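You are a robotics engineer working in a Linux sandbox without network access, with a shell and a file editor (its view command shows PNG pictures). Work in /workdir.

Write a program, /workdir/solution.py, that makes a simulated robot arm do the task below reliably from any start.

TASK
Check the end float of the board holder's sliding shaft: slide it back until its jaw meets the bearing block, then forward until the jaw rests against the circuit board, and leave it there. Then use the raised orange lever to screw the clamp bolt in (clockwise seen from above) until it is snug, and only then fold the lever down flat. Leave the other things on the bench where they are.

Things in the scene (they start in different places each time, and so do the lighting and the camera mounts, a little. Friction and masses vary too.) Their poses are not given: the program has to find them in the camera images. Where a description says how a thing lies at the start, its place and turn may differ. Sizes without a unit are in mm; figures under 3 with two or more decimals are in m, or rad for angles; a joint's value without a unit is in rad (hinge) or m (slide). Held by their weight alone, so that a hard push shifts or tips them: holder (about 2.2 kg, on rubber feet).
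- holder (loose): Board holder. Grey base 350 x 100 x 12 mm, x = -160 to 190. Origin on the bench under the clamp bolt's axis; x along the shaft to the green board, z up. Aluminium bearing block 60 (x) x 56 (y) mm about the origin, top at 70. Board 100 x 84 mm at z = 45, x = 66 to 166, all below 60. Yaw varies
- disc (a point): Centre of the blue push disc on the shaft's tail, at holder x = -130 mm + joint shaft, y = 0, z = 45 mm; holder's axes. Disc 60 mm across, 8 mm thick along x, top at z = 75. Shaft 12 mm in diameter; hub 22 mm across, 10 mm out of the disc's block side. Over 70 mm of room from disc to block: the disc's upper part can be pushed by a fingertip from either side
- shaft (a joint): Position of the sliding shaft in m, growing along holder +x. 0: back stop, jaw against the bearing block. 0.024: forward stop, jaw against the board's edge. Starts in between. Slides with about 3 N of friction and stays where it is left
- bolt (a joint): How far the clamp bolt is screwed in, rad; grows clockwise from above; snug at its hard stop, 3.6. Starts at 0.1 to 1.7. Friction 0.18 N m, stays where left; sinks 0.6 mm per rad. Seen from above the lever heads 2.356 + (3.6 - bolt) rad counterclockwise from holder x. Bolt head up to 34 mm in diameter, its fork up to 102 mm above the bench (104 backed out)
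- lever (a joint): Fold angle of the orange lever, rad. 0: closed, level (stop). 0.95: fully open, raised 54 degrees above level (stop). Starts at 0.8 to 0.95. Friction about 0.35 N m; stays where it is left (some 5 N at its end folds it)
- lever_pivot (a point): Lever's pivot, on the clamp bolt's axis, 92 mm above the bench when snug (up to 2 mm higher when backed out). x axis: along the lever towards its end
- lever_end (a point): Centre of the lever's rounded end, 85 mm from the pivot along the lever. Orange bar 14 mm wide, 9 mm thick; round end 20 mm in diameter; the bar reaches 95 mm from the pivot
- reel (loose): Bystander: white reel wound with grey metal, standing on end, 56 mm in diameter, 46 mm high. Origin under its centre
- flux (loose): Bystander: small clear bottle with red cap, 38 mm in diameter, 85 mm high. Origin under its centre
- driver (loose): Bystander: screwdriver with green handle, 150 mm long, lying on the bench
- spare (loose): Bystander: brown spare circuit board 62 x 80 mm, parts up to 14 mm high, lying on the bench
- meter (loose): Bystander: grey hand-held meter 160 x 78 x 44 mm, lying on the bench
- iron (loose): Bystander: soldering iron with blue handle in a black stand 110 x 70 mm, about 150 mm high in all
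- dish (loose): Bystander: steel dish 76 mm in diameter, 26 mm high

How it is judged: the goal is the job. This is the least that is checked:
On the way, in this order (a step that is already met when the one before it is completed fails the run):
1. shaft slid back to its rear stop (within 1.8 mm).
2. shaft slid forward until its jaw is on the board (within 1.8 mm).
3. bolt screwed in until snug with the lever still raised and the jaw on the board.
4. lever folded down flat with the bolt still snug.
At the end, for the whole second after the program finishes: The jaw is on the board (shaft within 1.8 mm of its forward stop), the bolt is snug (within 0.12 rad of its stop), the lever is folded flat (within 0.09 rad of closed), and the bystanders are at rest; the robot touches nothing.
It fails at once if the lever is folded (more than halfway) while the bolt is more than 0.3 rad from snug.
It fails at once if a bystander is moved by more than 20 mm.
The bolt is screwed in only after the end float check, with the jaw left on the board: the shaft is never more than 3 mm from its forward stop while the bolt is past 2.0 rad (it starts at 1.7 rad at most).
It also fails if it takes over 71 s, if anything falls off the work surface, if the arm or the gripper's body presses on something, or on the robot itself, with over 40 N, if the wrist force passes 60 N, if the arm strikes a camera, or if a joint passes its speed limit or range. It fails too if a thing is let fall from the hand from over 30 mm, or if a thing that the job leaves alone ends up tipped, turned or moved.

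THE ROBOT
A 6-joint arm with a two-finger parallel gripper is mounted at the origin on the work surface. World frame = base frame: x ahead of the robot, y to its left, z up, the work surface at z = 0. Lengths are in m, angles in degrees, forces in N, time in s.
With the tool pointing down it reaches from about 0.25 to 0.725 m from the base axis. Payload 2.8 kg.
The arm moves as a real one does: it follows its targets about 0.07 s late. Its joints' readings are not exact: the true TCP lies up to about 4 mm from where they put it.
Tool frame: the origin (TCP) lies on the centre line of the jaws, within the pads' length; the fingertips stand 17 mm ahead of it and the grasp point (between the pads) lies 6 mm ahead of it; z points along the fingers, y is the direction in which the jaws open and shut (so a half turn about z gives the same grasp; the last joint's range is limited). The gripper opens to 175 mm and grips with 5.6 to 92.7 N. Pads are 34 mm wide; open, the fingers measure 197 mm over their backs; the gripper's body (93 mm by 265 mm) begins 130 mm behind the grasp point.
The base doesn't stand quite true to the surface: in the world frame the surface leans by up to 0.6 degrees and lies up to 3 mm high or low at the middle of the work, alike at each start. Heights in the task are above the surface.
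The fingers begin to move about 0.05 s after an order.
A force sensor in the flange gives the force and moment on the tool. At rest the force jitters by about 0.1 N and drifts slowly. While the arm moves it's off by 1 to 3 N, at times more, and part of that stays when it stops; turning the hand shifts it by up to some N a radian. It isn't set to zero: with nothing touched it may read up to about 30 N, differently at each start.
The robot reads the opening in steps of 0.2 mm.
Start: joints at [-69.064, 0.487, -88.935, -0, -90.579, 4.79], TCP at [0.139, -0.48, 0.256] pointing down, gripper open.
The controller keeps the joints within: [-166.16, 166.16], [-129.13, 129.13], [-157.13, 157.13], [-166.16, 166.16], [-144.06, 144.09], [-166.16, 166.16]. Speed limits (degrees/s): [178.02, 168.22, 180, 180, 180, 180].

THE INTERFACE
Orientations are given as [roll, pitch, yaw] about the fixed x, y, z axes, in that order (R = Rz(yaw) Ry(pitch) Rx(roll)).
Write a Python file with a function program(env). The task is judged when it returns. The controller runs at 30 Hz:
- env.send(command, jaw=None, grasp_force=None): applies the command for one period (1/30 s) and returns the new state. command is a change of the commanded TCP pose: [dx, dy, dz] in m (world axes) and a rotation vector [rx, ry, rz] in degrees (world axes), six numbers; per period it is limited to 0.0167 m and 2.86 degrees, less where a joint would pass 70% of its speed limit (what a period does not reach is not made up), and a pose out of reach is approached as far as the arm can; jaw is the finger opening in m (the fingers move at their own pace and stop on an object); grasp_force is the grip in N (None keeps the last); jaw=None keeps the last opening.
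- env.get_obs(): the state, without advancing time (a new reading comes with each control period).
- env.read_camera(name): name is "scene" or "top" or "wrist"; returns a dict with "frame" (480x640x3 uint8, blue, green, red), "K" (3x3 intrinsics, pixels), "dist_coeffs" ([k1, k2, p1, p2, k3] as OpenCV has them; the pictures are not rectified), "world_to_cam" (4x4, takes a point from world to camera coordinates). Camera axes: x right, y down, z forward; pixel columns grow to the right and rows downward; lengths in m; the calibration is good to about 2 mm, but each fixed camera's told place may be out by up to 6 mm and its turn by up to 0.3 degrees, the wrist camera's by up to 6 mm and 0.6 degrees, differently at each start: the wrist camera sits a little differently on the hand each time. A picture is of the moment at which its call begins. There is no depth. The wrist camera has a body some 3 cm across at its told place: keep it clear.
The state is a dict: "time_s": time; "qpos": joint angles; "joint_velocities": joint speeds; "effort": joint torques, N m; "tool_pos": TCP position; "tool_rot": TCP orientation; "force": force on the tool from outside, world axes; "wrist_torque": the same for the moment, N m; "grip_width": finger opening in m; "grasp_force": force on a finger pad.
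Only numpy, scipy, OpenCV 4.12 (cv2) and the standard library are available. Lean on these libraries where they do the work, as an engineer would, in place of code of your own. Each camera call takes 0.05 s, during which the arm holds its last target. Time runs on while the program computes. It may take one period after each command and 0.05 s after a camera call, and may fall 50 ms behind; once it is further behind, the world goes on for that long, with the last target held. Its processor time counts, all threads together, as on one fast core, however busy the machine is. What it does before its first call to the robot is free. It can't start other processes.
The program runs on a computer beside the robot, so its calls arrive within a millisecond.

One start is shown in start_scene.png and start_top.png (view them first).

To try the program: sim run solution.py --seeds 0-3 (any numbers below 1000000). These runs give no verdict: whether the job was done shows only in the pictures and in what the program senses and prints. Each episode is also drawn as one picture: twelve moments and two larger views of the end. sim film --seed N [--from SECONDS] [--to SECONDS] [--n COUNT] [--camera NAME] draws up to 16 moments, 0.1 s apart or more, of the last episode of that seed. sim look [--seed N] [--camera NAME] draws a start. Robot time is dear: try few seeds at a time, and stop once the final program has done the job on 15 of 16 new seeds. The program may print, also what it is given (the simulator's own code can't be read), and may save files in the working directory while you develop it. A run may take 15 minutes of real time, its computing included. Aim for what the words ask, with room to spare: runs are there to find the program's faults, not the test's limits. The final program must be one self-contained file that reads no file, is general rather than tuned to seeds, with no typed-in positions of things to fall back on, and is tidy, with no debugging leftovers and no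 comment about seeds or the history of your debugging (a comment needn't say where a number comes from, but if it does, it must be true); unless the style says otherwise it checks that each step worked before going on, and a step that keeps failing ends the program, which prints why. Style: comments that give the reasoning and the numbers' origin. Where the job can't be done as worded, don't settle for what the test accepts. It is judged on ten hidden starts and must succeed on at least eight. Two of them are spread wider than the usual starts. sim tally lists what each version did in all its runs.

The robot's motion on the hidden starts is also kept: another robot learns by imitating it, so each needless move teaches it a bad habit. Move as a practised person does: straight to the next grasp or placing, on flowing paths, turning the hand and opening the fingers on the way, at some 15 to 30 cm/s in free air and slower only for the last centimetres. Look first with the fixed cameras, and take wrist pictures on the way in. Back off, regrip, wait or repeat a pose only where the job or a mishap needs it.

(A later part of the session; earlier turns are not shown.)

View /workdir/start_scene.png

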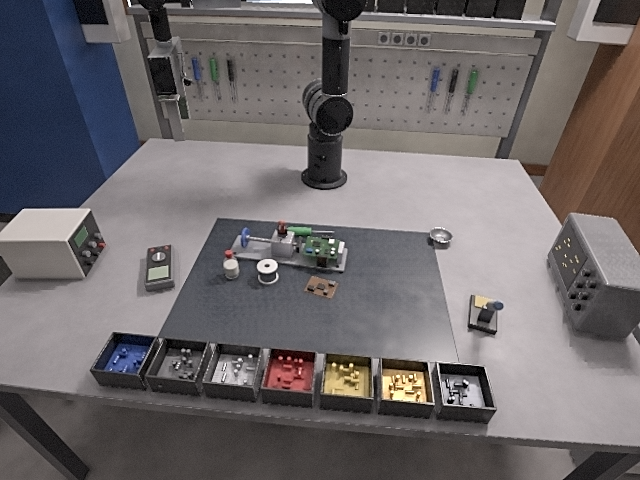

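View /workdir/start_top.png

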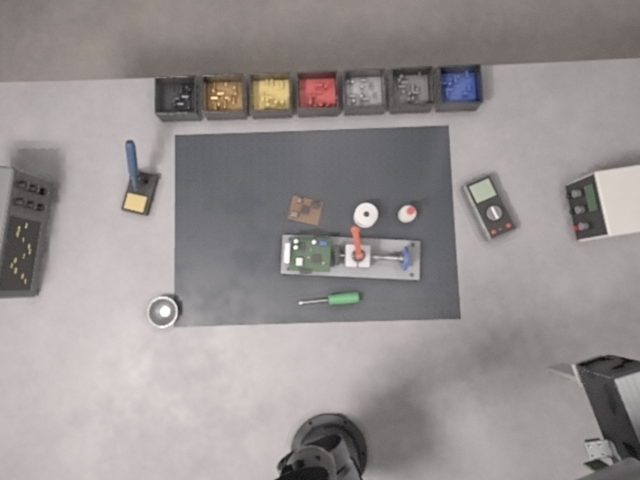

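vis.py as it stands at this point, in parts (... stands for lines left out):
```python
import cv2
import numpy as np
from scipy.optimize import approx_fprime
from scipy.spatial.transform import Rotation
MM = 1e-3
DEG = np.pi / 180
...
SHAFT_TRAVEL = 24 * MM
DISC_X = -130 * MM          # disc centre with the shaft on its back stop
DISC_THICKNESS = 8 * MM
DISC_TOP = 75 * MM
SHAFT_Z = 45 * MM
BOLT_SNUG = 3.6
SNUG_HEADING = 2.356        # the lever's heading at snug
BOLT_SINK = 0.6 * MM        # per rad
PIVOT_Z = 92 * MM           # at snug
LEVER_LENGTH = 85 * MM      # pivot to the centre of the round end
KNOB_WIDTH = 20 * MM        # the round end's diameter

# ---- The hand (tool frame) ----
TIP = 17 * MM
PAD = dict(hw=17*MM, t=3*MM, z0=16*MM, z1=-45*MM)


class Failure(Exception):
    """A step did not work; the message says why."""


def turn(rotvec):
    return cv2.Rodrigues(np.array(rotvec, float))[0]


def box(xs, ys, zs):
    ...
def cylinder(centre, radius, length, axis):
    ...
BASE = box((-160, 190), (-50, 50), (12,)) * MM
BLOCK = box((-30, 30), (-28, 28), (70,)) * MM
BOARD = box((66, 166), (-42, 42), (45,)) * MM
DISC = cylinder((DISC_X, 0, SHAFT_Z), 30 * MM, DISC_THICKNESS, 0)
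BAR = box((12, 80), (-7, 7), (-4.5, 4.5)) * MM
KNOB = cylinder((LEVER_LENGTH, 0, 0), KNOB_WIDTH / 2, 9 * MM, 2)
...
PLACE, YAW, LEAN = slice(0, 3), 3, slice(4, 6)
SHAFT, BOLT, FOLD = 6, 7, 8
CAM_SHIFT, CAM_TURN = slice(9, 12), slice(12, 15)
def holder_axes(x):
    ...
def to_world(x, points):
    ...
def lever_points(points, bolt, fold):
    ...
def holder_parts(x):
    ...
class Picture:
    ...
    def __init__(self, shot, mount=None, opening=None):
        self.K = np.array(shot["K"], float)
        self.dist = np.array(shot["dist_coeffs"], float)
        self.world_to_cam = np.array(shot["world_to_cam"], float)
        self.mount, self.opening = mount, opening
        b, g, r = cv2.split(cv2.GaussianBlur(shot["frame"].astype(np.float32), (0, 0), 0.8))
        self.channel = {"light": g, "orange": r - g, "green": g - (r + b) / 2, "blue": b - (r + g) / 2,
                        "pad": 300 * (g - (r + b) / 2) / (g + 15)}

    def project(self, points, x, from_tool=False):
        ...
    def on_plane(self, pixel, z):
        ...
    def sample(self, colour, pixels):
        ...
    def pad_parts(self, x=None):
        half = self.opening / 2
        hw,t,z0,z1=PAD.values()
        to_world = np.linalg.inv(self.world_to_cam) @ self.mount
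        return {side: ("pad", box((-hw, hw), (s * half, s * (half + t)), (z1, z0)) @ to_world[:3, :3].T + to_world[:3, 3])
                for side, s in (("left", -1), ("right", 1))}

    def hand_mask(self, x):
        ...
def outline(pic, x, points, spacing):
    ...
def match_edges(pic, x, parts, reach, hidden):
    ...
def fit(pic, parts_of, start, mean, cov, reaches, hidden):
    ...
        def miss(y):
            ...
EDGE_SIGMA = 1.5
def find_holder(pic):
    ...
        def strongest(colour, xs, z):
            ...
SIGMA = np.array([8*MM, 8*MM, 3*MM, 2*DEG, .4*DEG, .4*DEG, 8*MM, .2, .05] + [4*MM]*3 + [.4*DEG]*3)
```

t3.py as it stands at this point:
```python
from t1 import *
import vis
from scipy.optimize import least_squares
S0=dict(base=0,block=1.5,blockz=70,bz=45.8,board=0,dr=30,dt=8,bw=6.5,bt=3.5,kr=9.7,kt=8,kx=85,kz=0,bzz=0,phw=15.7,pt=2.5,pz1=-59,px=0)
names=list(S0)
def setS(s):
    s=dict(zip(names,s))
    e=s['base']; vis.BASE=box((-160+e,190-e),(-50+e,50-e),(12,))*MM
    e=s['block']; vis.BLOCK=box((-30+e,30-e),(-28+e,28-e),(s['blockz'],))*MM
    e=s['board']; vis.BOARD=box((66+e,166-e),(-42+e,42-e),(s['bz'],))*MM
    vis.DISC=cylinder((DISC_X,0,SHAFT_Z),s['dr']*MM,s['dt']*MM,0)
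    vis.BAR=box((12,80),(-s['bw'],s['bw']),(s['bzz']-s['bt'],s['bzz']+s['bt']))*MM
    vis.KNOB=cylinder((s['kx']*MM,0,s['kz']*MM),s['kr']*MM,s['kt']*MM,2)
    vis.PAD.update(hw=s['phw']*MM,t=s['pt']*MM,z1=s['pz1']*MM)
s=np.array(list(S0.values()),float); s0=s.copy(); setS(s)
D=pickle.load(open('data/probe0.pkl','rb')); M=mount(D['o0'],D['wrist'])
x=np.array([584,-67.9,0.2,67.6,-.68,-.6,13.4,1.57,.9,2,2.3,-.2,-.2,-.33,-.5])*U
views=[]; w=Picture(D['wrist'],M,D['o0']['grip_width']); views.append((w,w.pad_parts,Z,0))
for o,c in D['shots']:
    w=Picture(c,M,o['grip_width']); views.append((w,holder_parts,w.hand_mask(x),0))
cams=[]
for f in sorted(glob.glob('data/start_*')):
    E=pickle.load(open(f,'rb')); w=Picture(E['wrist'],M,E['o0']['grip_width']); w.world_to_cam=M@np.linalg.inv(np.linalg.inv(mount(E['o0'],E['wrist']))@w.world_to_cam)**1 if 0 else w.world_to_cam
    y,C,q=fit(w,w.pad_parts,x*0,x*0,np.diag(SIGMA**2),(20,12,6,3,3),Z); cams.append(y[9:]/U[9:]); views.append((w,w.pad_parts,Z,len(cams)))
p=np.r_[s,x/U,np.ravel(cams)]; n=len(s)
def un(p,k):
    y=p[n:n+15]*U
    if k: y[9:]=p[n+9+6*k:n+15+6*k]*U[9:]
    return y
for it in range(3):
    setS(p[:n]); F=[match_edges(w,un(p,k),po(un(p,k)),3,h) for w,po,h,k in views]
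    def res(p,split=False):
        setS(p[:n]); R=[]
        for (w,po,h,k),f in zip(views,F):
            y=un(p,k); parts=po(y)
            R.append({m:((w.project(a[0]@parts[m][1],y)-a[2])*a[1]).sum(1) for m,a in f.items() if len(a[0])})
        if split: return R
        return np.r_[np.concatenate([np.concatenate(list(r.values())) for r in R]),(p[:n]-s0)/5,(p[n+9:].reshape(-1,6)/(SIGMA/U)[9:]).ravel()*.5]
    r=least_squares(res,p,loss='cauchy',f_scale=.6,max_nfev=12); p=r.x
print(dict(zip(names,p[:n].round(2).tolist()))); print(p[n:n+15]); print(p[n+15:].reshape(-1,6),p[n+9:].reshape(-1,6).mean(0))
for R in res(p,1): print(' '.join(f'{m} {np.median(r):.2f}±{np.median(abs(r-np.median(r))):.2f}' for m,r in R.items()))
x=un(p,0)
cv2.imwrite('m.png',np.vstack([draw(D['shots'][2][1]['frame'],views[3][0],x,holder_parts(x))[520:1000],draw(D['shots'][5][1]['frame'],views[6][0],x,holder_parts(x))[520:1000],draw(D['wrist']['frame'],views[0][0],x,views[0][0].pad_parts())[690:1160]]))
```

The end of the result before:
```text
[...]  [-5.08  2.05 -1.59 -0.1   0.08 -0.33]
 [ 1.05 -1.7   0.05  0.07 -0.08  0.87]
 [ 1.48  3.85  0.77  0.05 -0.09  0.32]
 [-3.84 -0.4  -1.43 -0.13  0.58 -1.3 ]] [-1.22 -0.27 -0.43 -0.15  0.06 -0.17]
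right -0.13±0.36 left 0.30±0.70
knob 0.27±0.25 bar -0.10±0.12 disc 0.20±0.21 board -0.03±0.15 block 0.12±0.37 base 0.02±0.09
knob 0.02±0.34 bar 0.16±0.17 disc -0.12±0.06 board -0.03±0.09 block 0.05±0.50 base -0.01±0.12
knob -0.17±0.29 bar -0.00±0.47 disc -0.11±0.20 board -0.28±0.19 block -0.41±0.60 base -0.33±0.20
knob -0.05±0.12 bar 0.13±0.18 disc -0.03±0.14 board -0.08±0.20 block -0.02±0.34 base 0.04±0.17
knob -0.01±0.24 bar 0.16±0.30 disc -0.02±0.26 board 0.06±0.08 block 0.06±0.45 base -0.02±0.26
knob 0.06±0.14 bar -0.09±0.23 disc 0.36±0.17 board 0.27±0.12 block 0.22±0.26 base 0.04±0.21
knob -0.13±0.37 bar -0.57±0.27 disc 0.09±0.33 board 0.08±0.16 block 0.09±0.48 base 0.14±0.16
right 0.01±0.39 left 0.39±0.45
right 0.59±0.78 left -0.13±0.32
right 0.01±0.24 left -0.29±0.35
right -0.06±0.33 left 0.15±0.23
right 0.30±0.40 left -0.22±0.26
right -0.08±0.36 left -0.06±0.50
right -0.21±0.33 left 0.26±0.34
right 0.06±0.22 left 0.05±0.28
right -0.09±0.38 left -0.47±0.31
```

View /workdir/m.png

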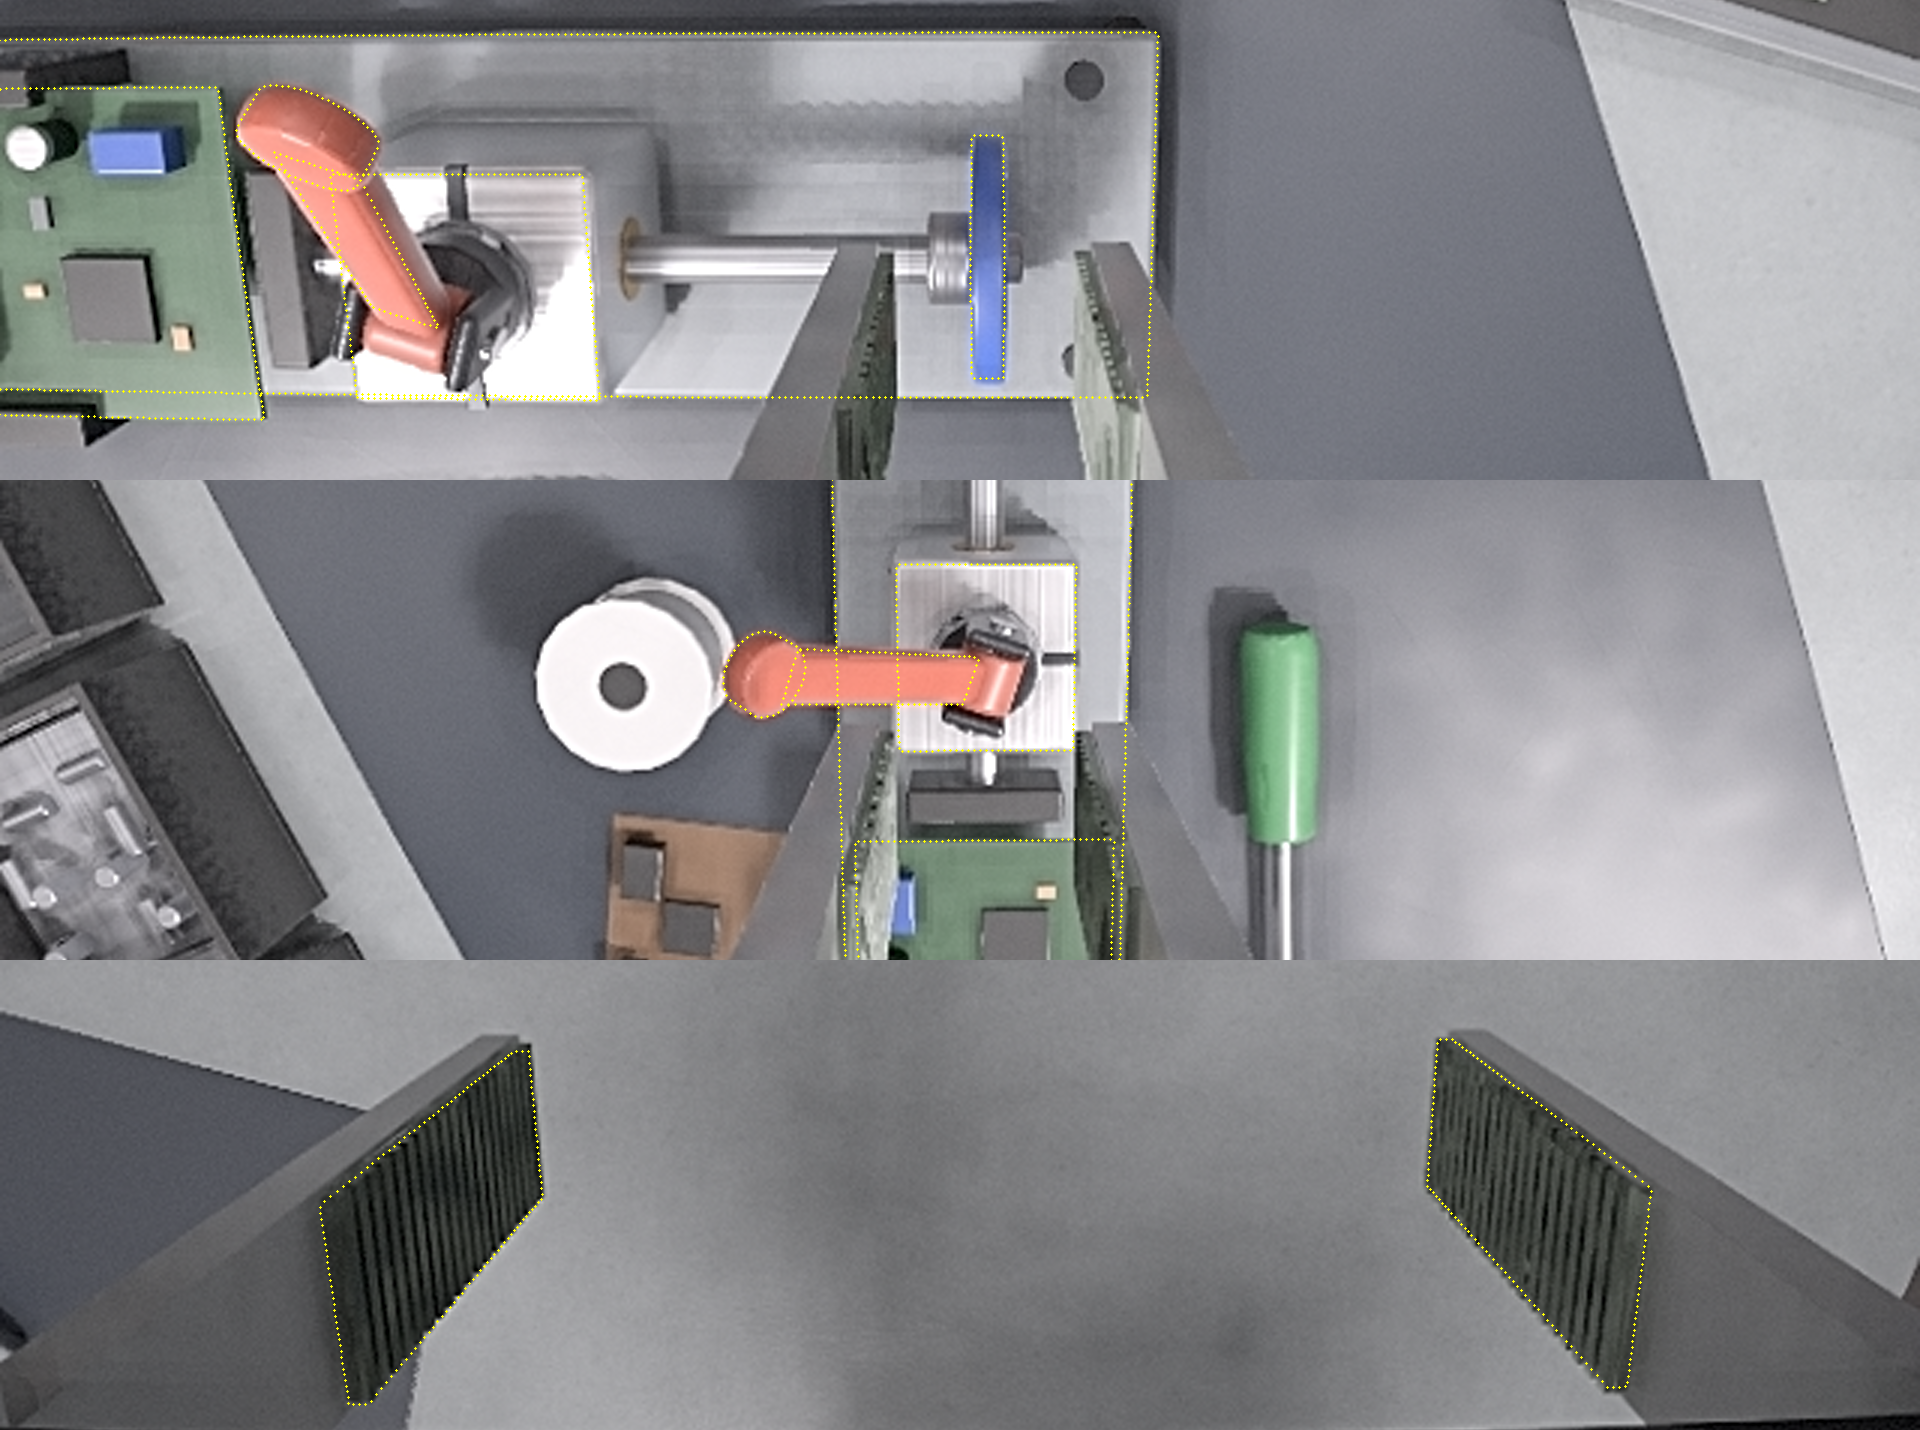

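```bash
cd /workdir; python - <<'E'
s=open('vis.py').read()
s=s.replace('''"blue": b - (r + g) / 2,
                        "pad": 300 * (g - (r + b) / 2) / (g + 15)}''','''"blue": b - (r + g) / 2}
        tint = self.channel["green"] / (g + 15)
        self.channel["pad"] = 1000 * cv2.GaussianBlur(np.clip(tint - np.median(tint[::8, ::8]), 0.02, 0.05), (0, 0), 0.8)''')
open('vis.py','w').write(s)
s=open('t3.py').read()
s=s.replace("(-50+e,50-e),(12,))","(-50+e,50-e),(11,))").replace("phw=15.7,pt=2.5,pz1=-59","phw=15.3,pt=2.8,pz1=-60.5").replace("(p[:n]-s0)/5","(p[:n]-s0)/2")
s=s.replace("vis.PAD.update(hw=s['phw']*MM","vis.PAD.update(px=s['px']*MM,hw=s['phw']*MM")
s=s.replace("    y,C,q=fit(w,w.pad_parts,x*0,x*0,np.diag(SIGMA**2),(20,12,6,3,3),Z);","    y,C,q=fit(w,w.pad_parts,x*0,x*0,np.diag(SIGMA**2),(20,12,6,3,3),Z); print(y[9:]/U[9:],Q(q));")
s+="\ncv2.imwrite('m.png',np.vstack([draw(cv2.cvtColor((w.channel['pad']*5).astype(np.uint8),cv2.COLOR_GRAY2BGR),w,un(p,k),w.pad_parts())[690:1160] for w,_,_,k in [views[9],views[14],views[16]]]))"
open('t3.py','w').write(s)
s=open('vis.py').read()
s=s.replace("z1=-45*MM)","z1=-45*MM,px=0)").replace("hw,t,z0,z1=","hw,t,z0,z1,px=").replace("box((-hw, hw)","box((px-hw, px+hw)")
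open('vis.py','w').write(s)
E
python t3.py
```

View /workdir/m.png

```text
[-1.75  0.13 -3.36 -0.22 -0.03 -0.31] right:0.99 left:1.00
[ 1.1  -4.29 -0.9   0.13  0.07  0.33] right:0.86 left:0.93
[-0.19 -2.31  2.7   0.01 -0.05 -0.24] right:0.93 left:0.82
[ 0.57  0.22 -4.34 -0.04 -0.25 -0.05] right:1.00 left:1.00
[-2.38  1.51 -2.25 -0.08  0.13  0.35] right:1.00 left:0.95
[-5.09  2.08 -2.68 -0.16  0.07 -0.36] right:0.92 left:0.95
[-0.32 -1.4  -5.72 -0.15 -0.19  0.11] right:0.99 left:0.90
[ 0.94  3.64  0.5  -0.04  0.06  0.34] right:0.99 left:1.00
[ 2.09  0.56 -5.62 -0.16 -0.22 -0.18] right:1.00 left:1.00
{'base': 0.0, 'block': 1.76, 'blockz': 70.39, 'bz': 46.95, 'board': -0.22, 'dr': 29.06, 'dt': 7.25, 'bw': 6.96, 'bt': -0.15, 'kr': 9.1, 'kt': 6.7, 'kx': 86.24, 'kz': 1.6, 'bzz': 2.82, 'phw': 15.14, 'pt': 3.09, 'pz1': -60.91, 'px': 0.1}
[583.77 -68.63  -1.61  67.32  -0.76  -0.5   13.85   1.56   0.87   2.12   2.87  -1.5   -0.18  -0.37  -0.71]
[[-1.95  0.15 -2.45 -0.24  0.02 -0.32]
 [ 1.58 -4.18 -0.08  0.15 -0.05  0.34]
 [-0.24 -3.18  3.65 -0.23 -0.04 -0.27]
 [ 1.28  0.46 -3.52  0.02 -0.43 -0.06]
 [-2.72  1.45 -1.44 -0.11  0.22  0.38]
 [-6.55  1.31 -1.72 -0.38  0.42 -0.36]
 [ 0.02 -1.57 -4.95 -0.2  -0.28  0.09]
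 [ 1.23  3.83  1.29  0.   -0.01  0.35]
 [ 2.32  0.43 -4.86 -0.21 -0.27 -0.17]] [-0.29  0.16 -1.56 -0.14 -0.08 -0.07]
right 0.13±0.48 left 0.43±0.59
knob 0.22±0.20 bar 0.05±0.21 disc -0.05±0.22 board -0.06±0.18 block 0.14±0.41 base 0.03±0.08
knob 0.18±0.23 bar 0.05±0.26 disc -0.15±0.08 board -0.06±0.09 block 0.02±0.45 base 0.01±0.12
knob -0.21±0.18 bar -0.13±0.61 disc -0.18±0.16 board -0.32±0.17 block -0.40±0.59 base -0.33±0.22
knob 0.03±0.33 bar 0.04±0.18 disc -0.04±0.11 board -0.08±0.17 block 0.00±0.35 base 0.03±0.16
knob -0.03±0.34 bar 0.29±0.25 disc 0.12±0.13 board 0.05±0.08 block 0.06±0.45 base -0.01±0.23
knob 0.02±0.33 bar -0.03±0.21 disc 0.38±0.22 board 0.30±0.12 block 0.18±0.29 base 0.09±0.21
knob -0.11±0.34 bar -0.52±0.18 disc 0.07±0.29 board 0.08±0.17 block 0.09±0.43 base 0.15±0.15
right -0.32±0.25 left -0.38±0.31
right 0.07±0.31 left -0.21±0.19
right 0.35±0.16 left 0.24±0.23
right -0.20±0.14 left -0.14±0.15
right 0.00±0.18 left -0.06±0.18
right -0.10±0.20 left -0.33±0.27
right 0.17±0.20 left 0.23±0.21
right 0.11±0.18 left 0.16±0.15
right -0.08±0.20 left 0.14±0.14
```

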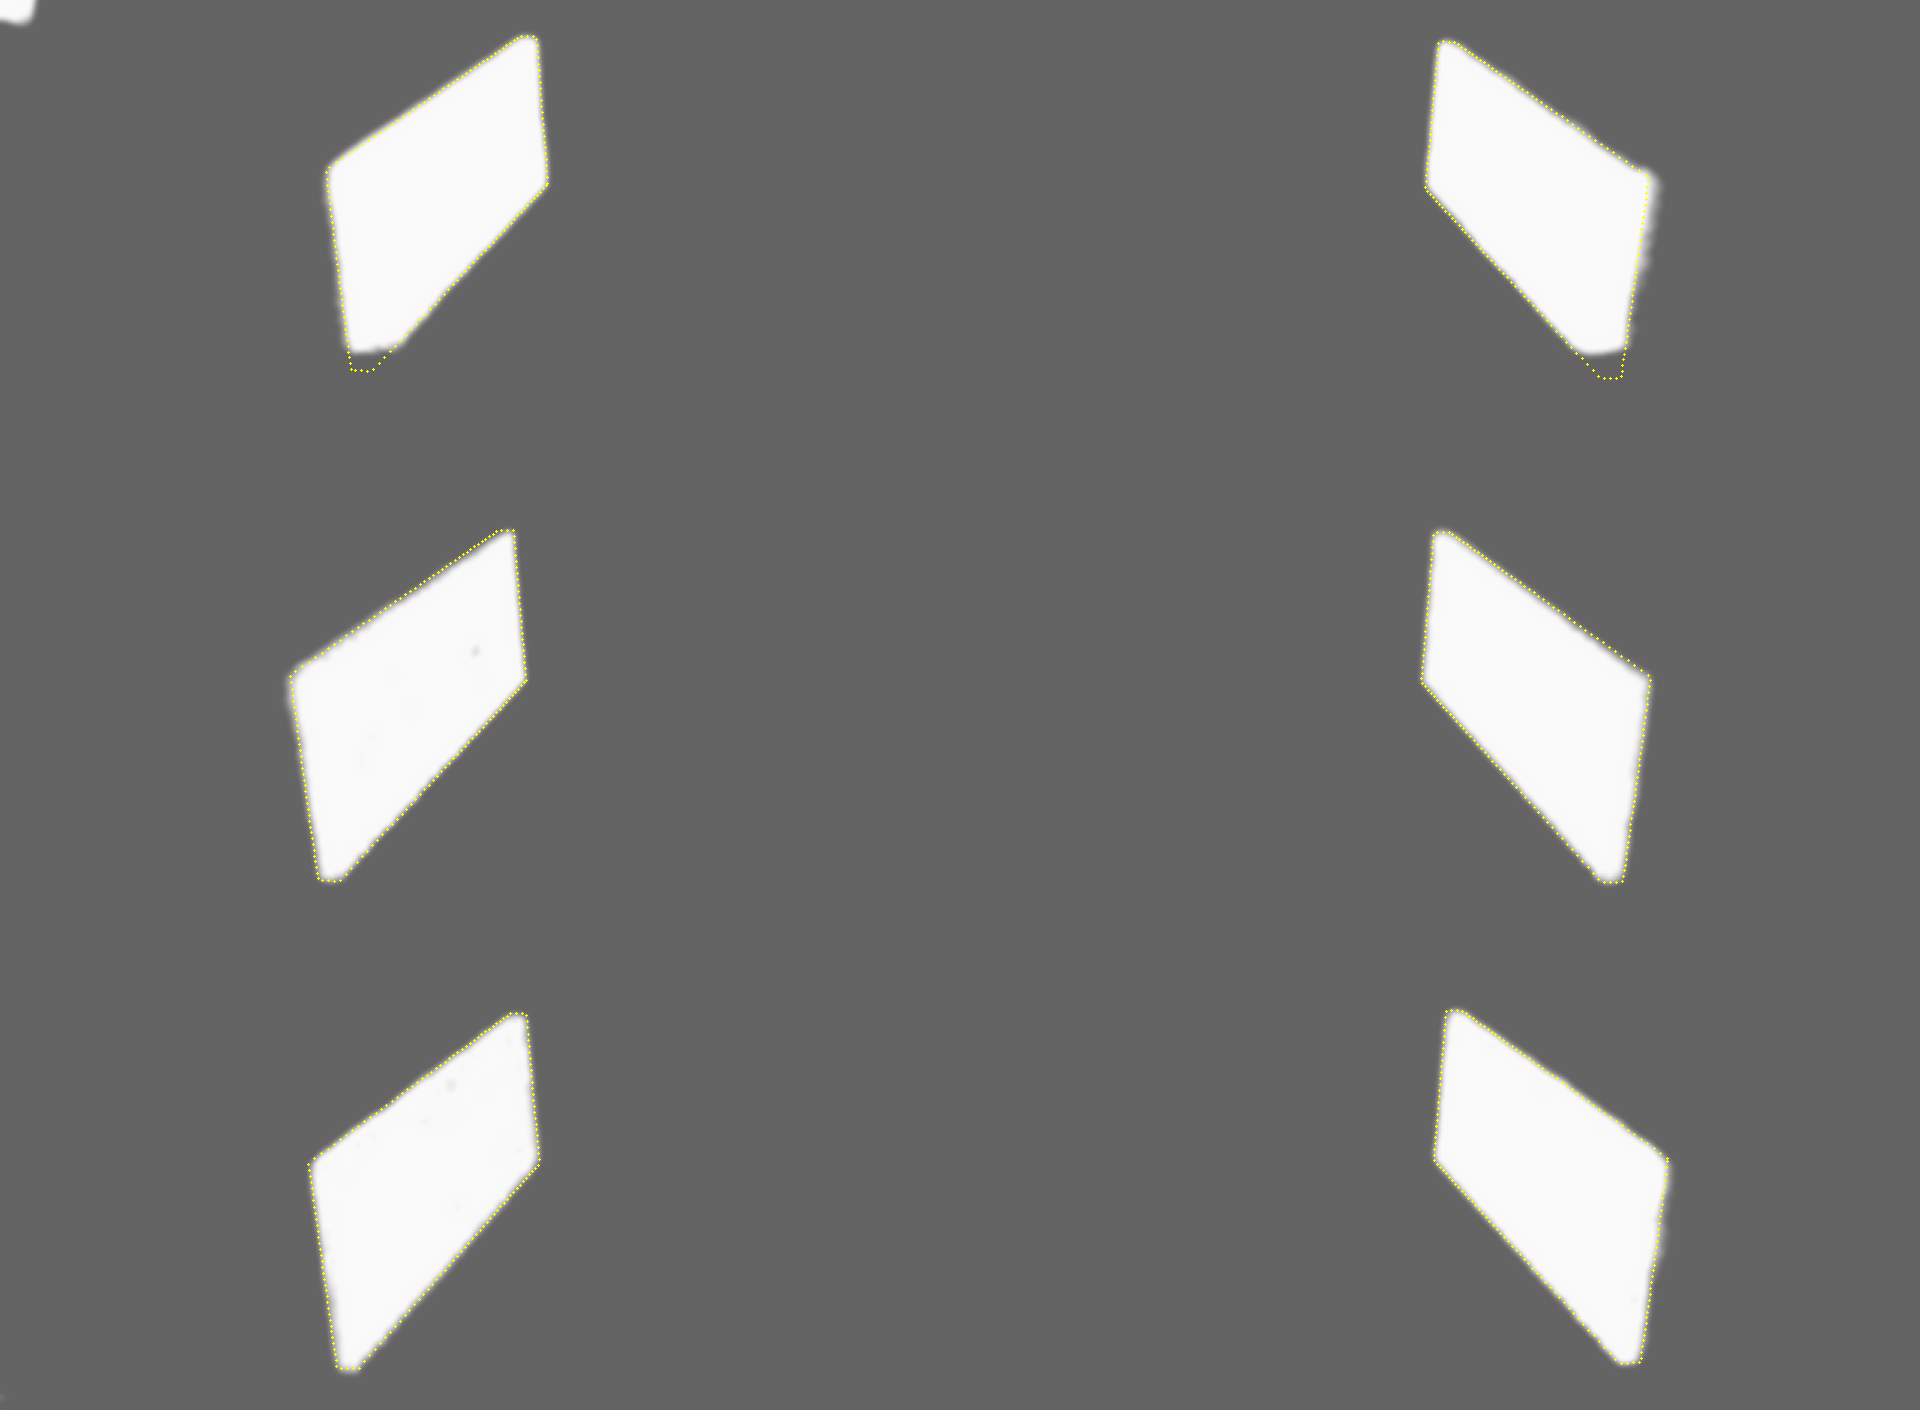

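```bash
cd /workdir; cat > solution.py <<'E'
"""Check the board holder's end float, screw its clamp bolt snug and fold the lever.

Seeing: the top camera finds the holder. The outline of a model is then fitted to wrist pictures
taken on the way in. The finger pads, which the wrist camera also sees, tie that camera to the
hand, so the holder is known relative to the fingers whatever the errors of mount and joints.

Doing: the hand pinches the disc and slides it to both stops; then it pinches the lever's round
end, swings it about the bolt and folds it in the same grasp. Vision says where each stop should
be, so the hand slows only just before it; the force sensor says when it is really there.
"""
import cv2
import numpy as np
from scipy.interpolate import BSpline
from scipy.optimize import approx_fprime
from scipy.spatial.transform import Rotation

MM = 1e-3
DEG = np.pi / 180
DT = 1 / 30
UP = np.array([0.0, 0.0, 1.0])

# ---- The holder, from the task's description (holder frame; m and rad) ----
SHAFT_TRAVEL = 24 * MM
SHAFT_Z = 45 * MM
DISC_X = -130 * MM          # disc centre with the shaft on its back stop
DISC_THICKNESS = 8 * MM
BOLT_SNUG = 3.6
BOLT_SINK = 0.6 * MM        # per rad
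SNUG_HEADING = 2.356        # the lever's heading when the bolt is snug
PIVOT_Z = 92 * MM           # when snug
LEVER_LENGTH = 85 * MM      # pivot to the centre of the round end, called the knob here
KNOB_WIDTH = 20 * MM

# ---- The robot ----
TIP = 17 * MM               # fingertips ahead of the TCP
GRASP_POINT = 6 * MM        # ahead of the TCP
ARM_OFFSET = 41.7 * MM      # the arm's plane passes this far beside the base axis (start pose)
WRIST_RANGE = 162 * DEG     # 4 degrees inside the last joint's limit
SPEED = 0.27                # m/s in free air
TURN_RATE = 78 * DEG        # per s; the controller clips at 86 degrees/s
ACCELERATION = 0.6          # m/s^2


class Failure(Exception):
    """A step did not work; the message says why."""


# ======================================== The model ========================================

def turn(rotvec):
    return cv2.Rodrigues(np.array(rotvec, float))[0]


def box(xs, ys, zs):
    """Corners of a box (or rectangle) given in mm."""
    return np.array([[x, y, z] for x in xs for y in ys for z in zs], float) * MM


def cylinder(centre, radius, length, axis):
    """Points on both rims of a cylinder along x (axis 0) or z (axis 2), given in mm."""
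    a = np.linspace(0, 2 * np.pi, 24, endpoint=False)
    rims = [np.c_[np.full(a.size, s * length / 2), radius * np.cos(a), radius * np.sin(a)] for s in (-1, 1)]
    return (np.roll(np.vstack(rims), axis, axis=1) + centre) * MM


# The parts as the cameras show them. The sizes were measured in wrist pictures; they differ
# from the described ones by the rounding of the edges. Bar and knob are in the lever's frame.
BASE = box((-160, 190), (-50, 50), (11,))
BLOCK = box((-28.2, 28.2), (-26.2, 26.2), (70,))
BOARD = box((66, 166), (-42, 42), (46.5,))
DISC = cylinder((DISC_X / MM, 0, SHAFT_Z / MM), 29.1, 7.3, axis=0)
BAR = box((12, 80), (-7, 7), (2.5,))
KNOB = cylinder((86, 0, 1.3), 9.1, 6.7, axis=2)
PAD_X, PAD_THICKNESS, PAD_Z = (-15.1, 15.1), 3.1, (-60.9, 16)   # mm, tool frame

# The state that is estimated: the holder's pose, its three joints, the wrist camera's mount error.
PLACE, YAW, LEAN = slice(0, 3), 3, slice(4, 6)
SHAFT, BOLT, FOLD = 6, 7, 8
CAM_SHIFT, CAM_TURN = slice(9, 12), slice(12, 15)
# Its spread before the first wrist picture, from the described ranges and calibration errors.
SPREAD = np.array([8 * MM, 8 * MM, 3 * MM, 2 * DEG, 0.4 * DEG, 0.4 * DEG, 8 * MM, 0.2, 0.05]
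                  + [4 * MM] * 3 + [0.4 * DEG] * 3)


def holder_axes(x):
    return turn([*x[LEAN], 0]) @ turn([0, 0, x[YAW]])


def to_world(x, points):
    return np.asarray(points) @ holder_axes(x).T + x[PLACE]


def lever_heading(bolt):
    return SNUG_HEADING + BOLT_SNUG - bolt


def on_lever(points, bolt, fold):
    """Points of the lever's frame in the holder's frame."""
    axes = turn(lever_heading(bolt) * UP) @ turn([0, -fold, 0])
    return np.asarray(points) @ axes.T + (PIVOT_Z + BOLT_SINK * (BOLT_SNUG - bolt)) * UP


def holder_parts(x):
    """The holder's convex parts, lowest first: name -> (colour, world points)."""
    parts = {"base": ("light", BASE), "block": ("light", BLOCK), "board": ("green", BOARD),
             "disc": ("blue", DISC + [x[SHAFT], 0, 0]),
             "bar": ("orange", on_lever(BAR, x[BOLT], x[FOLD])),
             "knob": ("orange", on_lever(KNOB, x[BOLT], x[FOLD]))}
    axes = holder_axes(x)
    return {name: (colour, points @ axes.T + x[PLACE]) for name, (colour, points) in parts.items()}


# ========================================= Seeing ==========================================

class Picture:
    """A fixed camera's picture, split into colour channels, and its projection."""

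    def __init__(self, shot):
        self.K, self.dist, self.world_to_cam = (
            np.array(shot[key], float) for key in ("K", "dist_coeffs", "world_to_cam"))
        b, g, r = cv2.split(cv2.GaussianBlur(shot["frame"].astype(np.float32), (0, 0), 0.8))
        # Colour differences are near zero on everything grey, however it is lit.
        self.channel = {"light": g, "orange": r - g, "green": g - (r + b) / 2, "blue": b - (r + g) / 2}

    def mount_error(self, x):
        return np.zeros(3), np.zeros(3)

    def project(self, points, x):
        T = self.world_to_cam
        in_camera = np.reshape(points, (-1, 3)) @ T[:3, :3].T + T[:3, 3]
        return cv2.projectPoints(in_camera, *self.mount_error(x), self.K, self.dist)[0][:, 0]

    def on_plane(self, pixel, z):
        """Where a pixel's ray meets the level plane at height z."""
        T = np.linalg.inv(self.world_to_cam)
        ray = T[:3, :3] @ [*cv2.undistortPoints(np.array([[pixel]], float), self.K, self.dist)[0, 0], 1]
        return T[:3, 3] + ray * (z - T[2, 3]) / ray[2]

    def sample(self, colour, pixels):
        return cv2.remap(self.channel[colour], pixels.astype(np.float32), None, cv2.INTER_LINEAR,
                         borderMode=cv2.BORDER_REPLICATE)

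    def covered(self, x):
        """Mask of the pixels in which the holder cannot be seen."""
        return np.zeros(self.channel["light"].shape, np.uint8)


class WristPicture(Picture):
    """A wrist picture: it has a mount error and shows the fingers."""

    def __init__(self, shot, tool_to_cam, opening):
        super().__init__(shot)
        self.tool_to_world = np.linalg.inv(self.world_to_cam) @ tool_to_cam
        self.half_gap = opening / 2 / MM

    def mount_error(self, x):
        return x[CAM_TURN], x[CAM_SHIFT]

    def finger_box(self, side, xs, ys, zs):
        """World corners of a box on one finger; y counts outwards from the pad's face."""
        corners = box(xs, [side * (self.half_gap + y) for y in ys], zs)
        return corners @ self.tool_to_world[:3, :3].T + self.tool_to_world[:3, 3]

    def covered(self, x):
        mask = super().covered(x)
        mask[335:] = 1      # the gripper's body and the fingers' carriages fill the rows below
        for side in (-1, 1):
            finger = self.finger_box(side, (-21, 21), (-2, 14), (-110, 19))   # with 2 to 4 mm to spare
            cv2.fillConvexPoly(mask, cv2.convexHull(self.project(finger, x).astype(np.int32)), 1)
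        return mask


class PadPicture(WristPicture):
    """A wrist picture of the finger pads over the bare bench."""

    def __init__(self, *args):
        super().__init__(*args)
        # Lit or shaded, the pads are some 7 % greener than the bench. Clipping about half of
        # that leaves their outline and wipes out their ribs.
        tint = self.channel["green"] / (self.channel["light"] + 15)
        tint = np.clip(tint - np.median(tint[::8, ::8]), 0.02, 0.05)
        self.channel["pad"] = 1000 * cv2.GaussianBlur(tint, (0, 0), 0.8)

    def covered(self, x):
        return Picture.covered(self, x)

    def pads(self, x):
        return {name: ("pad", self.finger_box(side, PAD_X, (0, PAD_THICKNESS), PAD_Z))
                for name, side in (("left pad", -1), ("right pad", 1))}


def outline(pic, x, points, spacing):
    """Evenly spaced spots on a convex part's outline in the picture.

    Returns each spot as weights on the part's points, its outward normal, and the outline."""
    uv = pic.project(points, x)
    a = cv2.convexHull(uv.astype(np.float32), returnPoints=False)[:, 0]
    b = np.roll(a, -1)
    side = uv[b] - uv[a]
    length = np.linalg.norm(side, axis=1)
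    ends = np.cumsum(length)
    s = np.arange(spacing / 2, ends[-1], spacing)
    k = np.searchsorted(ends, s)
    left = (ends[k] - s) / length[k]
    weights = np.zeros((s.size, len(points)))
    weights[np.arange(s.size), a[k]] = left
    weights[np.arange(s.size), b[k]] = 1 - left
    return weights, side[k][:, ::-1] * [1, -1] / length[k, None], uv[a].round().astype(np.int32)


def match_edges(pic, x, parts, reach):
    """Search across each outline, `reach` pixels either way, for the steepest fall of its colour.

    Returns name -> (weights, normals, edge pixels, number of spots in view)."""
    steps = np.arange(-reach - 1, reach + 1.01, 0.5)
    covered = pic.covered(x)
    corner = np.array(covered.shape[::-1]) - 1
    found = {}
    for name in reversed(parts):    # highest first, as each part hides those below it
        colour, points = parts[name]
        # The base's long outline is sampled thinly so that it does not outvote the other parts.
        weights, normal, hull = outline(pic, x, points, 8 if name == "base" else 4)
        uv = pic.project(weights @ points, x)
        profile = pic.sample(colour, uv[:, None] + steps[:, None] * normal[:, None])
        fall = profile[:, :-2] - profile[:, 2:]
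        k = fall[:, 1:-1].argmax(1) + 1
        before, peak, after = (fall[np.arange(k.size), k + d] for d in (-1, 0, 1))
        offset = steps[k + 1] + 0.25 * (before - after) / np.minimum(before - 2 * peak + after, -1e-6)
        col, row = np.clip(uv.round().astype(int), 0, corner).T
        in_view = (covered[row, col] == 0) & (np.minimum(uv, corner - uv).min(1) > reach)
        good = in_view & (peak > 3) & (peak >= np.maximum(before, after))   # 3 levels: above the noise
        found[name] = weights[good], normal[good], (uv + offset[:, None] * normal)[good], in_view.sum()
        cv2.fillConvexPoly(covered, hull, 1)
        cv2.polylines(covered, [hull], True, 1, 3)
    return found


def fit(pic, parts_of, mean, cov, reaches):
    """Update a Gaussian estimate so that the parts' outlines lie on the picture's edges.

    Returns the state, its covariance and, by part, the share of its outline that matches."""
    # Edges are found to some 0.3 px, but neighbouring spots err alike, so each counts for less.
    sigma = 1.5
    x, prior = mean.copy(), np.linalg.inv(cov)
    for reach in reaches:
        found = match_edges(pic, x, parts_of(x), reach)
        weights, normals, edges, in_view = zip(*found.values())
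        splits = np.cumsum([len(e) for e in edges])
        if splits[-1] < 20:
            return mean, cov, dict.fromkeys(found, 0.0)
        normals, edges = np.vstack(normals), np.vstack(edges)

        def misses(y):
            parts = parts_of(y)
            spots = np.vstack([w @ parts[name][1] for name, w in zip(found, weights)])
            return ((pic.project(spots, y) - edges) * normals).sum(1)

        miss, J = misses(x), approx_fprime(x, misses, 1e-6)
        step = np.zeros(x.size)
        for _ in range(5):          # Cauchy weights, which shed the edges of other things
            w = 1 / (1 + ((miss + J @ step) / (reach / 4)) ** 2) / sigma ** 2
            information = prior + J.T * w @ J
            step = np.linalg.solve(information, prior @ (mean - x) - J.T * w @ miss)
        x += step
    close = np.split(abs(miss + J @ step) < sigma, splits[:-1])
    share = {name: c.sum() / max(n, 1) for name, c, n in zip(found, close, in_view)}
    return x, np.linalg.inv(information), share


def find_holder(pic):
    """The holder's state from the top picture: a green board with lever and disc in line with it."""
    x = np.zeros(SPREAD.size)
    x[SHAFT], x[FOLD] = SHAFT_TRAVEL / 2, 0.875     # the middle of their starting ranges
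    # The board is 20 to 30 levels greener than grey and covers some 1300 pixels.
    green = cv2.morphologyEx((pic.channel["green"] > 12).astype(np.uint8), cv2.MORPH_CLOSE, np.ones((5, 5)))
    yaws = np.arange(-180, 180, 2) * DEG
    along = np.c_[np.cos(yaws), np.sin(yaws), 0 * yaws]

    def strongest(colour, origins, xs, z):
        points = origins[:, None] + along[:, None] * xs[:, None] + z * UP
        return pic.sample(colour, pic.project(points, x).reshape(yaws.size, -1, 2)).max(1)

    best = 0
    for blob in cv2.findContours(green, cv2.RETR_EXTERNAL, cv2.CHAIN_APPROX_SIMPLE)[0]:
        if cv2.contourArea(blob) < 400:
            continue
        origins = pic.on_plane(cv2.minAreaRect(blob)[0], SHAFT_Z) - SHAFT_Z * UP - BOARD[:, 0].mean() * along
        score = np.minimum(strongest("orange", origins, np.linspace(-10, 10, 5) * MM, PIVOT_Z),
                           strongest("blue", origins, DISC_X + np.linspace(-10, 34, 12) * MM, 60 * MM))
        score = gaussian_filter1d(score, 1.5, mode="wrap")      # so that a plateau peaks in its middle
        if score.max() > best:
            best, x[PLACE], x[YAW] = score.max(), origins[score.argmax()], yaws[score.argmax()]
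    if best < 12:                                               # the holder scores 30 to 50
        raise Failure("the top picture shows no green board in line with an orange lever and a blue disc")

    bolts = np.arange(-0.2, 2.0, 0.05)
    spine = np.outer(np.linspace(0.3, 1, 8), [LEVER_LENGTH, 0, 0])
    pixels = pic.project(to_world(x, [on_lever(spine, bolt, x[FOLD]) for bolt in bolts]), x)
    x[BOLT] = bolts[pic.sample("orange", pixels.reshape(bolts.size, -1, 2)).mean(1).argmax()]
    return fit(pic, holder_parts, x, np.diag(SPREAD ** 2), (5, 4, 3, 2))[0]


class Eyes:
    """Keeps the estimate `x` of the holder, and improves it with each wrist picture."""

    def __init__(self, env):
        self.env = env
        self.x, self.cov = find_holder(Picture(env.read_camera("top"))), np.diag(SPREAD ** 2)
        state, shot = env.get_obs(), env.read_camera("wrist")
        tool_to_world = np.eye(4)
        tool_to_world[:3, :3] = Rotation.from_euler("xyz", state["tool_rot"], degrees=True).as_matrix()
        tool_to_world[:3, 3] = state["tool_pos"]
        self.tool_to_cam = np.array(shot["world_to_cam"]) @ tool_to_world
        pic = PadPicture(shot, self.tool_to_cam, state["grip_width"])
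        # 6 mm and 0.6 degrees of mount error move the pads by up to 18 pixels.
        self.x, self.cov, share = fit(pic, pic.pads, self.x, self.cov, (20, 12, 6, 3, 3))
        if min(share.values()) < 0.5:
            raise Failure("the wrist camera does not show the finger pads where they should be")

    def moved(self, joint, value, spread):
        """The hand has moved one of the holder's joints: forget what the pictures said of it."""
        self.x[joint] = value
        self.cov[joint, :] = self.cov[:, joint] = 0
        self.cov[joint, joint] = spread ** 2

    def look(self, *needed):
        """Take a wrist picture. It counts only if the base and the `needed` parts match."""
        opening = self.env.get_obs()["grip_width"]
        pic = WristPicture(self.env.read_camera("wrist"), self.tool_to_cam, opening)
        # The joints' errors change a little as the arm moves, so the newest picture counts most.
        cov = self.cov.copy()
        cov[:6, :6] += np.diag(np.array([0.7 * MM] * 3 + [0.2 * DEG, 0.05 * DEG, 0.05 * DEG]) ** 2)
        unsure = cov[0, 0] > (3 * MM) ** 2
        x, cov, share = fit(pic, holder_parts, self.x, cov, (24, 12, 6, 3, 2) if unsure else (10, 5, 3, 2))
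        if min(share[name] for name in ("base", *needed)) < 0.5:
            return False
        self.x, self.cov = x, cov
        return True


# ========================================= Moving ==========================================

def stride(poses):
    """Length of each step between poses (x, y, z, yaw); a turn counts as the way that takes as long."""
    d = np.diff(poses, axis=0)
    return np.maximum(np.linalg.norm(d[:, :3], axis=1), abs(d[:, 3]) * SPEED / TURN_RATE)


def yaw_range(position):
    """The hand's least and greatest yaw there. Pointing down, last joint = first joint - yaw."""
    first_joint = np.arctan2(position[1], position[0]) + np.arcsin(ARM_OFFSET / np.hypot(*position[:2]))
    return first_joint - WRIST_RANGE, first_joint + WRIST_RANGE


class Hand:
    """The gripper, always pointing down. A pose is (x, y, z, yaw)."""

    def __init__(self, env):
        self.env = env
        self.state = env.get_obs()
        self.target = np.append(self.state["tool_pos"], self.state["tool_rot"][2] * DEG)
        self.jaw = self.grip = None

    def step(self, pose):
        d = pose - self.target
        self.state = self.env.send([*d[:3], 0, 0, d[3] / DEG], jaw=self.jaw, grasp_force=self.grip)
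        self.target = np.array(pose)

    def glide(self, plan, events=()):
        """Fly a smooth curve guided by the poses that `plan()` gives, and stop on the last.

        `events` are (way left, action) pairs. An action may change what `plan()` gives; the
        curve then eases over to the new poses."""
        guides = np.array([self.target, *plan()])
        knots = np.r_[0, 0, np.linspace(0, 1, len(guides) - 1), 1, 1]
        blend = BSpline(knots, np.eye(len(guides)), 2)
        u = np.linspace(0, 1, 200)
        way = np.r_[0, np.cumsum(stride(blend(u) @ guides))]
        events, s, v = list(events), 0, 0
        while s < way[-1]:
            left = way[-1] - s
            if events and left < events[0][0]:
                events.pop(0)[1]()
            v = min(v + ACCELERATION * DT, SPEED, np.sqrt(ACCELERATION * left), 0.015 + 5 * left)
            s += v * DT
            guides[1:] += 0.25 * (np.array(plan()) - guides[1:])
            self.step(blend(np.interp(s, way, u)) @ guides)

    def pinch(self, width, force, what):
        self.jaw, self.grip = 0.0, force
        for _ in range(30):
            before = self.state["grip_width"]
            self.step(self.target)
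            now = self.state["grip_width"]
            if now < width + 6 * MM and before - now < 0.3 * MM:
                break
        if not width - 3 * MM < now < width + 6 * MM:
            raise Failure(f"the fingers closed to {now / MM:.0f} mm, not on the {what}")

    def release(self, opening):
        self.jaw = opening
        for _ in range(4):
            self.step(self.target)

    def drive_to_stop(self, path, start, stop, speed, rise, what):
        """Move along `path(q)` from q = start until the hard stop expected at q = stop is felt."""
        scale = np.linalg.norm(path(start + 1e-4)[:3] - path(start)[:3]) / 1e-4   # m per unit of q
        sign = np.sign(stop - start)
        q, v, loads, friction = start, 0, [], None
        while True:
            left = (stop - q) * sign * scale
            if left < -2.5 * MM:
                print("no stop", what)
                return q
            v = min(v + 0.3 * DT, speed, max(0.006, 5 * (left - 1 * MM)))
            q += sign * v * DT / scale
            ahead = path(q + sign * 1e-4)[:3] - path(q)[:3]
            self.step(path(q))
            loads.append(-np.dot(self.state["force"], ahead) / np.linalg.norm(ahead))
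            if left < 3 * MM and friction is None:
                friction = np.median(loads[-8:])
            if friction is not None and np.mean(loads[-2:]) > friction + rise:
                print(what, "left", left / MM, self.state["time_s"])
                return q


# ========================================= The job =========================================

def program(env):
    eyes, hand = Eyes(env), Hand(env)
    print(eyes.x)

    def disc_pose(shaft):
        return np.append(to_world(eyes.x, [DISC_X + shaft, 0, 63 * MM + TIP]), eyes.x[YAW] - np.pi / 2)

    def knob_pose(bolt, fold):
        position = to_world(eyes.x, on_lever([LEVER_LENGTH, 0, 0], bolt, fold)) + GRASP_POINT * UP
        return np.append(position, np.clip(eyes.x[YAW] + lever_heading(bolt) - 2 * np.pi, *yaw_range(position)))

    def above(pose, height):
        return pose + [0, 0, height, 0]

    def look():
        print(eyes.look("disc", "knob"), env.get_obs()["time_s"], (eyes.x * 1000).round(1))

    hand.jaw = 36 * MM
    hand.glide(lambda: [above(disc_pose(eyes.x[SHAFT]), h) for h in (0.17, 0.05, 0)], [(0.15, look), (0.06, look)])
    hand.pinch(DISC_THICKNESS, 15, "disc")
    back = hand.drive_to_stop(disc_pose, eyes.x[SHAFT], 0, 0.04, 5, "back")
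    front = hand.drive_to_stop(disc_pose, back, SHAFT_TRAVEL, 0.04, 5, "front")
    hand.release(40 * MM)
    eyes.moved(SHAFT, SHAFT_TRAVEL, 4 * MM)
    here = hand.target

    def plan():
        goal = knob_pose(eyes.x[BOLT], eyes.x[FOLD])
        return [above(here, 0.04), np.r_[here[:2], goal[2] + 0.05, (here[3] + goal[3]) / 2], above(goal, 0.06), above(goal, 0.02), goal]
    hand.glide(plan, [(0.13, look), (0.045, look)])
    hand.pinch(KNOB_WIDTH, 8, "knob")
    fold = eyes.x[FOLD]
    snug = hand.drive_to_stop(lambda b: knob_pose(b, fold), eyes.x[BOLT], BOLT_SNUG, 0.07, 3.5, "snug")
    hand.drive_to_stop(lambda f: knob_pose(min(snug, BOLT_SNUG), f), fold, 0, 0.08, 5, "flat")
    hand.release(44 * MM)
    eyes.moved(BOLT, BOLT_SNUG, 0.1)
    eyes.moved(FOLD, 0, 0.1)
    here = hand.target
    hand.glide(lambda: [above(here, 0.04), above(here, 0.08)])
    look()
E
sed -i 's/^from scipy.optimize/from scipy.ndimage import gaussian_filter1d\nfrom scipy.optimize/' solution.py
cat > wrap.txt <<'E'

_program = program
def program(env):
    import pickle
    L = {'log': [], 'shots': []}
    class W:
        def get_obs(s): return env.get_obs()
        def send(s, c, jaw=None, grasp_force=None):
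            import sys
            o = env.send(c, jaw=jaw, grasp_force=grasp_force)
            L['log'].append(dict(o, cmd=list(c), jaw=jaw, where=sys._getframe(2).f_code.co_name)); return o
        def read_camera(s, n):
            o = env.get_obs(); c = env.read_camera(n); L['shots'].append((n, o, c)); return c
    _look = Eyes.look; L['x'] = []
    def look(s, *a, **k):
        r = _look(s, *a, **k); L['x'].append((env.get_obs()['time_s'], r, s.x.copy())); return r
    Eyes.look = look
    try: _program(W())
    finally:
        k = '%d' % abs(L['shots'][0][2]['world_to_cam'][0][3] * 1e6); print('key', k)
        pickle.dump(L, open(f'data/run_{k}.pkl', 'wb'))
E
cat solution.py wrap.txt > dev.py; sim run dev.py --seeds 2
```

```text
seed 2: ran (15.85 s)
  peaks (forces smoothed over 0.04 s; joint_speed as a share of its limit): {'wrist_N': 21.1, 'joint_speed': 0.4}
  printed:
    [ 6.31561840e-01 -5.30726831e-03  6.33859477e-05  1.53976325e+00
     -4.54009166e-04 -6.02955074e-05  1.16292143e-02  1.20775821e+00
      8.69893701e-01  1.10981020e-03  3.63363152e-03  1.26550658e-03
     -4.98044438e-04  1.01493837e-04  5.84337113e-03]
    True 2.5167 [ 6.2560e+02 -4.1000e+00 -2.3000e+00  1.5515e+03 -2.5000e+00  2.0000e-01
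      1.3200e+01  1.2424e+03  8.3060e+02  9.0000e-01  3.6000e+00  1.3000e+00
     -9.0000e-01  8.0000e-01  5.7000e+00]
    True 2.9333 [ 6.2510e+02 -5.1000e+00 -2.9000e+00  1.5496e+03 -4.6000e+00 -6.0000e-01
      1.2900e+01  1.2413e+03  8.2540e+02  1.1000e+00  3.7000e+00  1.3000e+00
     -4.0000e-01  1.0000e-01  5.7000e+00]
    back left -0.6237853191536937 4.8333
    no stop front
    True 7.3833 [ 6.2560e+02 -4.5000e+00 -2.5000e+00  1.5490e+03 -5.7000e+00 -2.0000e-01
      2.1500e+01  1.2433e+03  8.2500e+02  1.1000e+00  3.8000e+00  1.3000e+00
      1.0000e-01 -1.0000e-01  5.7000e+00]
    True 7.8333 [ 6.2610e+02 -5.2000e+00 -2.4000e+00  1.5483e+03 -6.5000e+00  1.0000e-01
      2.1500e+01  1.2464e+03  8.2500e+02  1.0000e+00  3.8000e+00  1.3000e+00
      2.0000e-01  5.0000e-01  5.4000e+00]
    snug left -0.7543913170071923 11.4
    no stop flat
    True 14.55 [ 6.2670e+02 -4.1000e+00 -2.0000e+00  1.5479e+03 -5.6000e+00 -1.1000e+00
      2.1600e+01  3.6002e+03  6.7800e+01  5.0000e-01  3.4000e+00  1.3000e+00
     -1.6000e+00  2.4000e+00  5.0000e+00]
    key 8295
seed 2 drawn, picture: /workdir/pics/film_22_2.png
1 run
```

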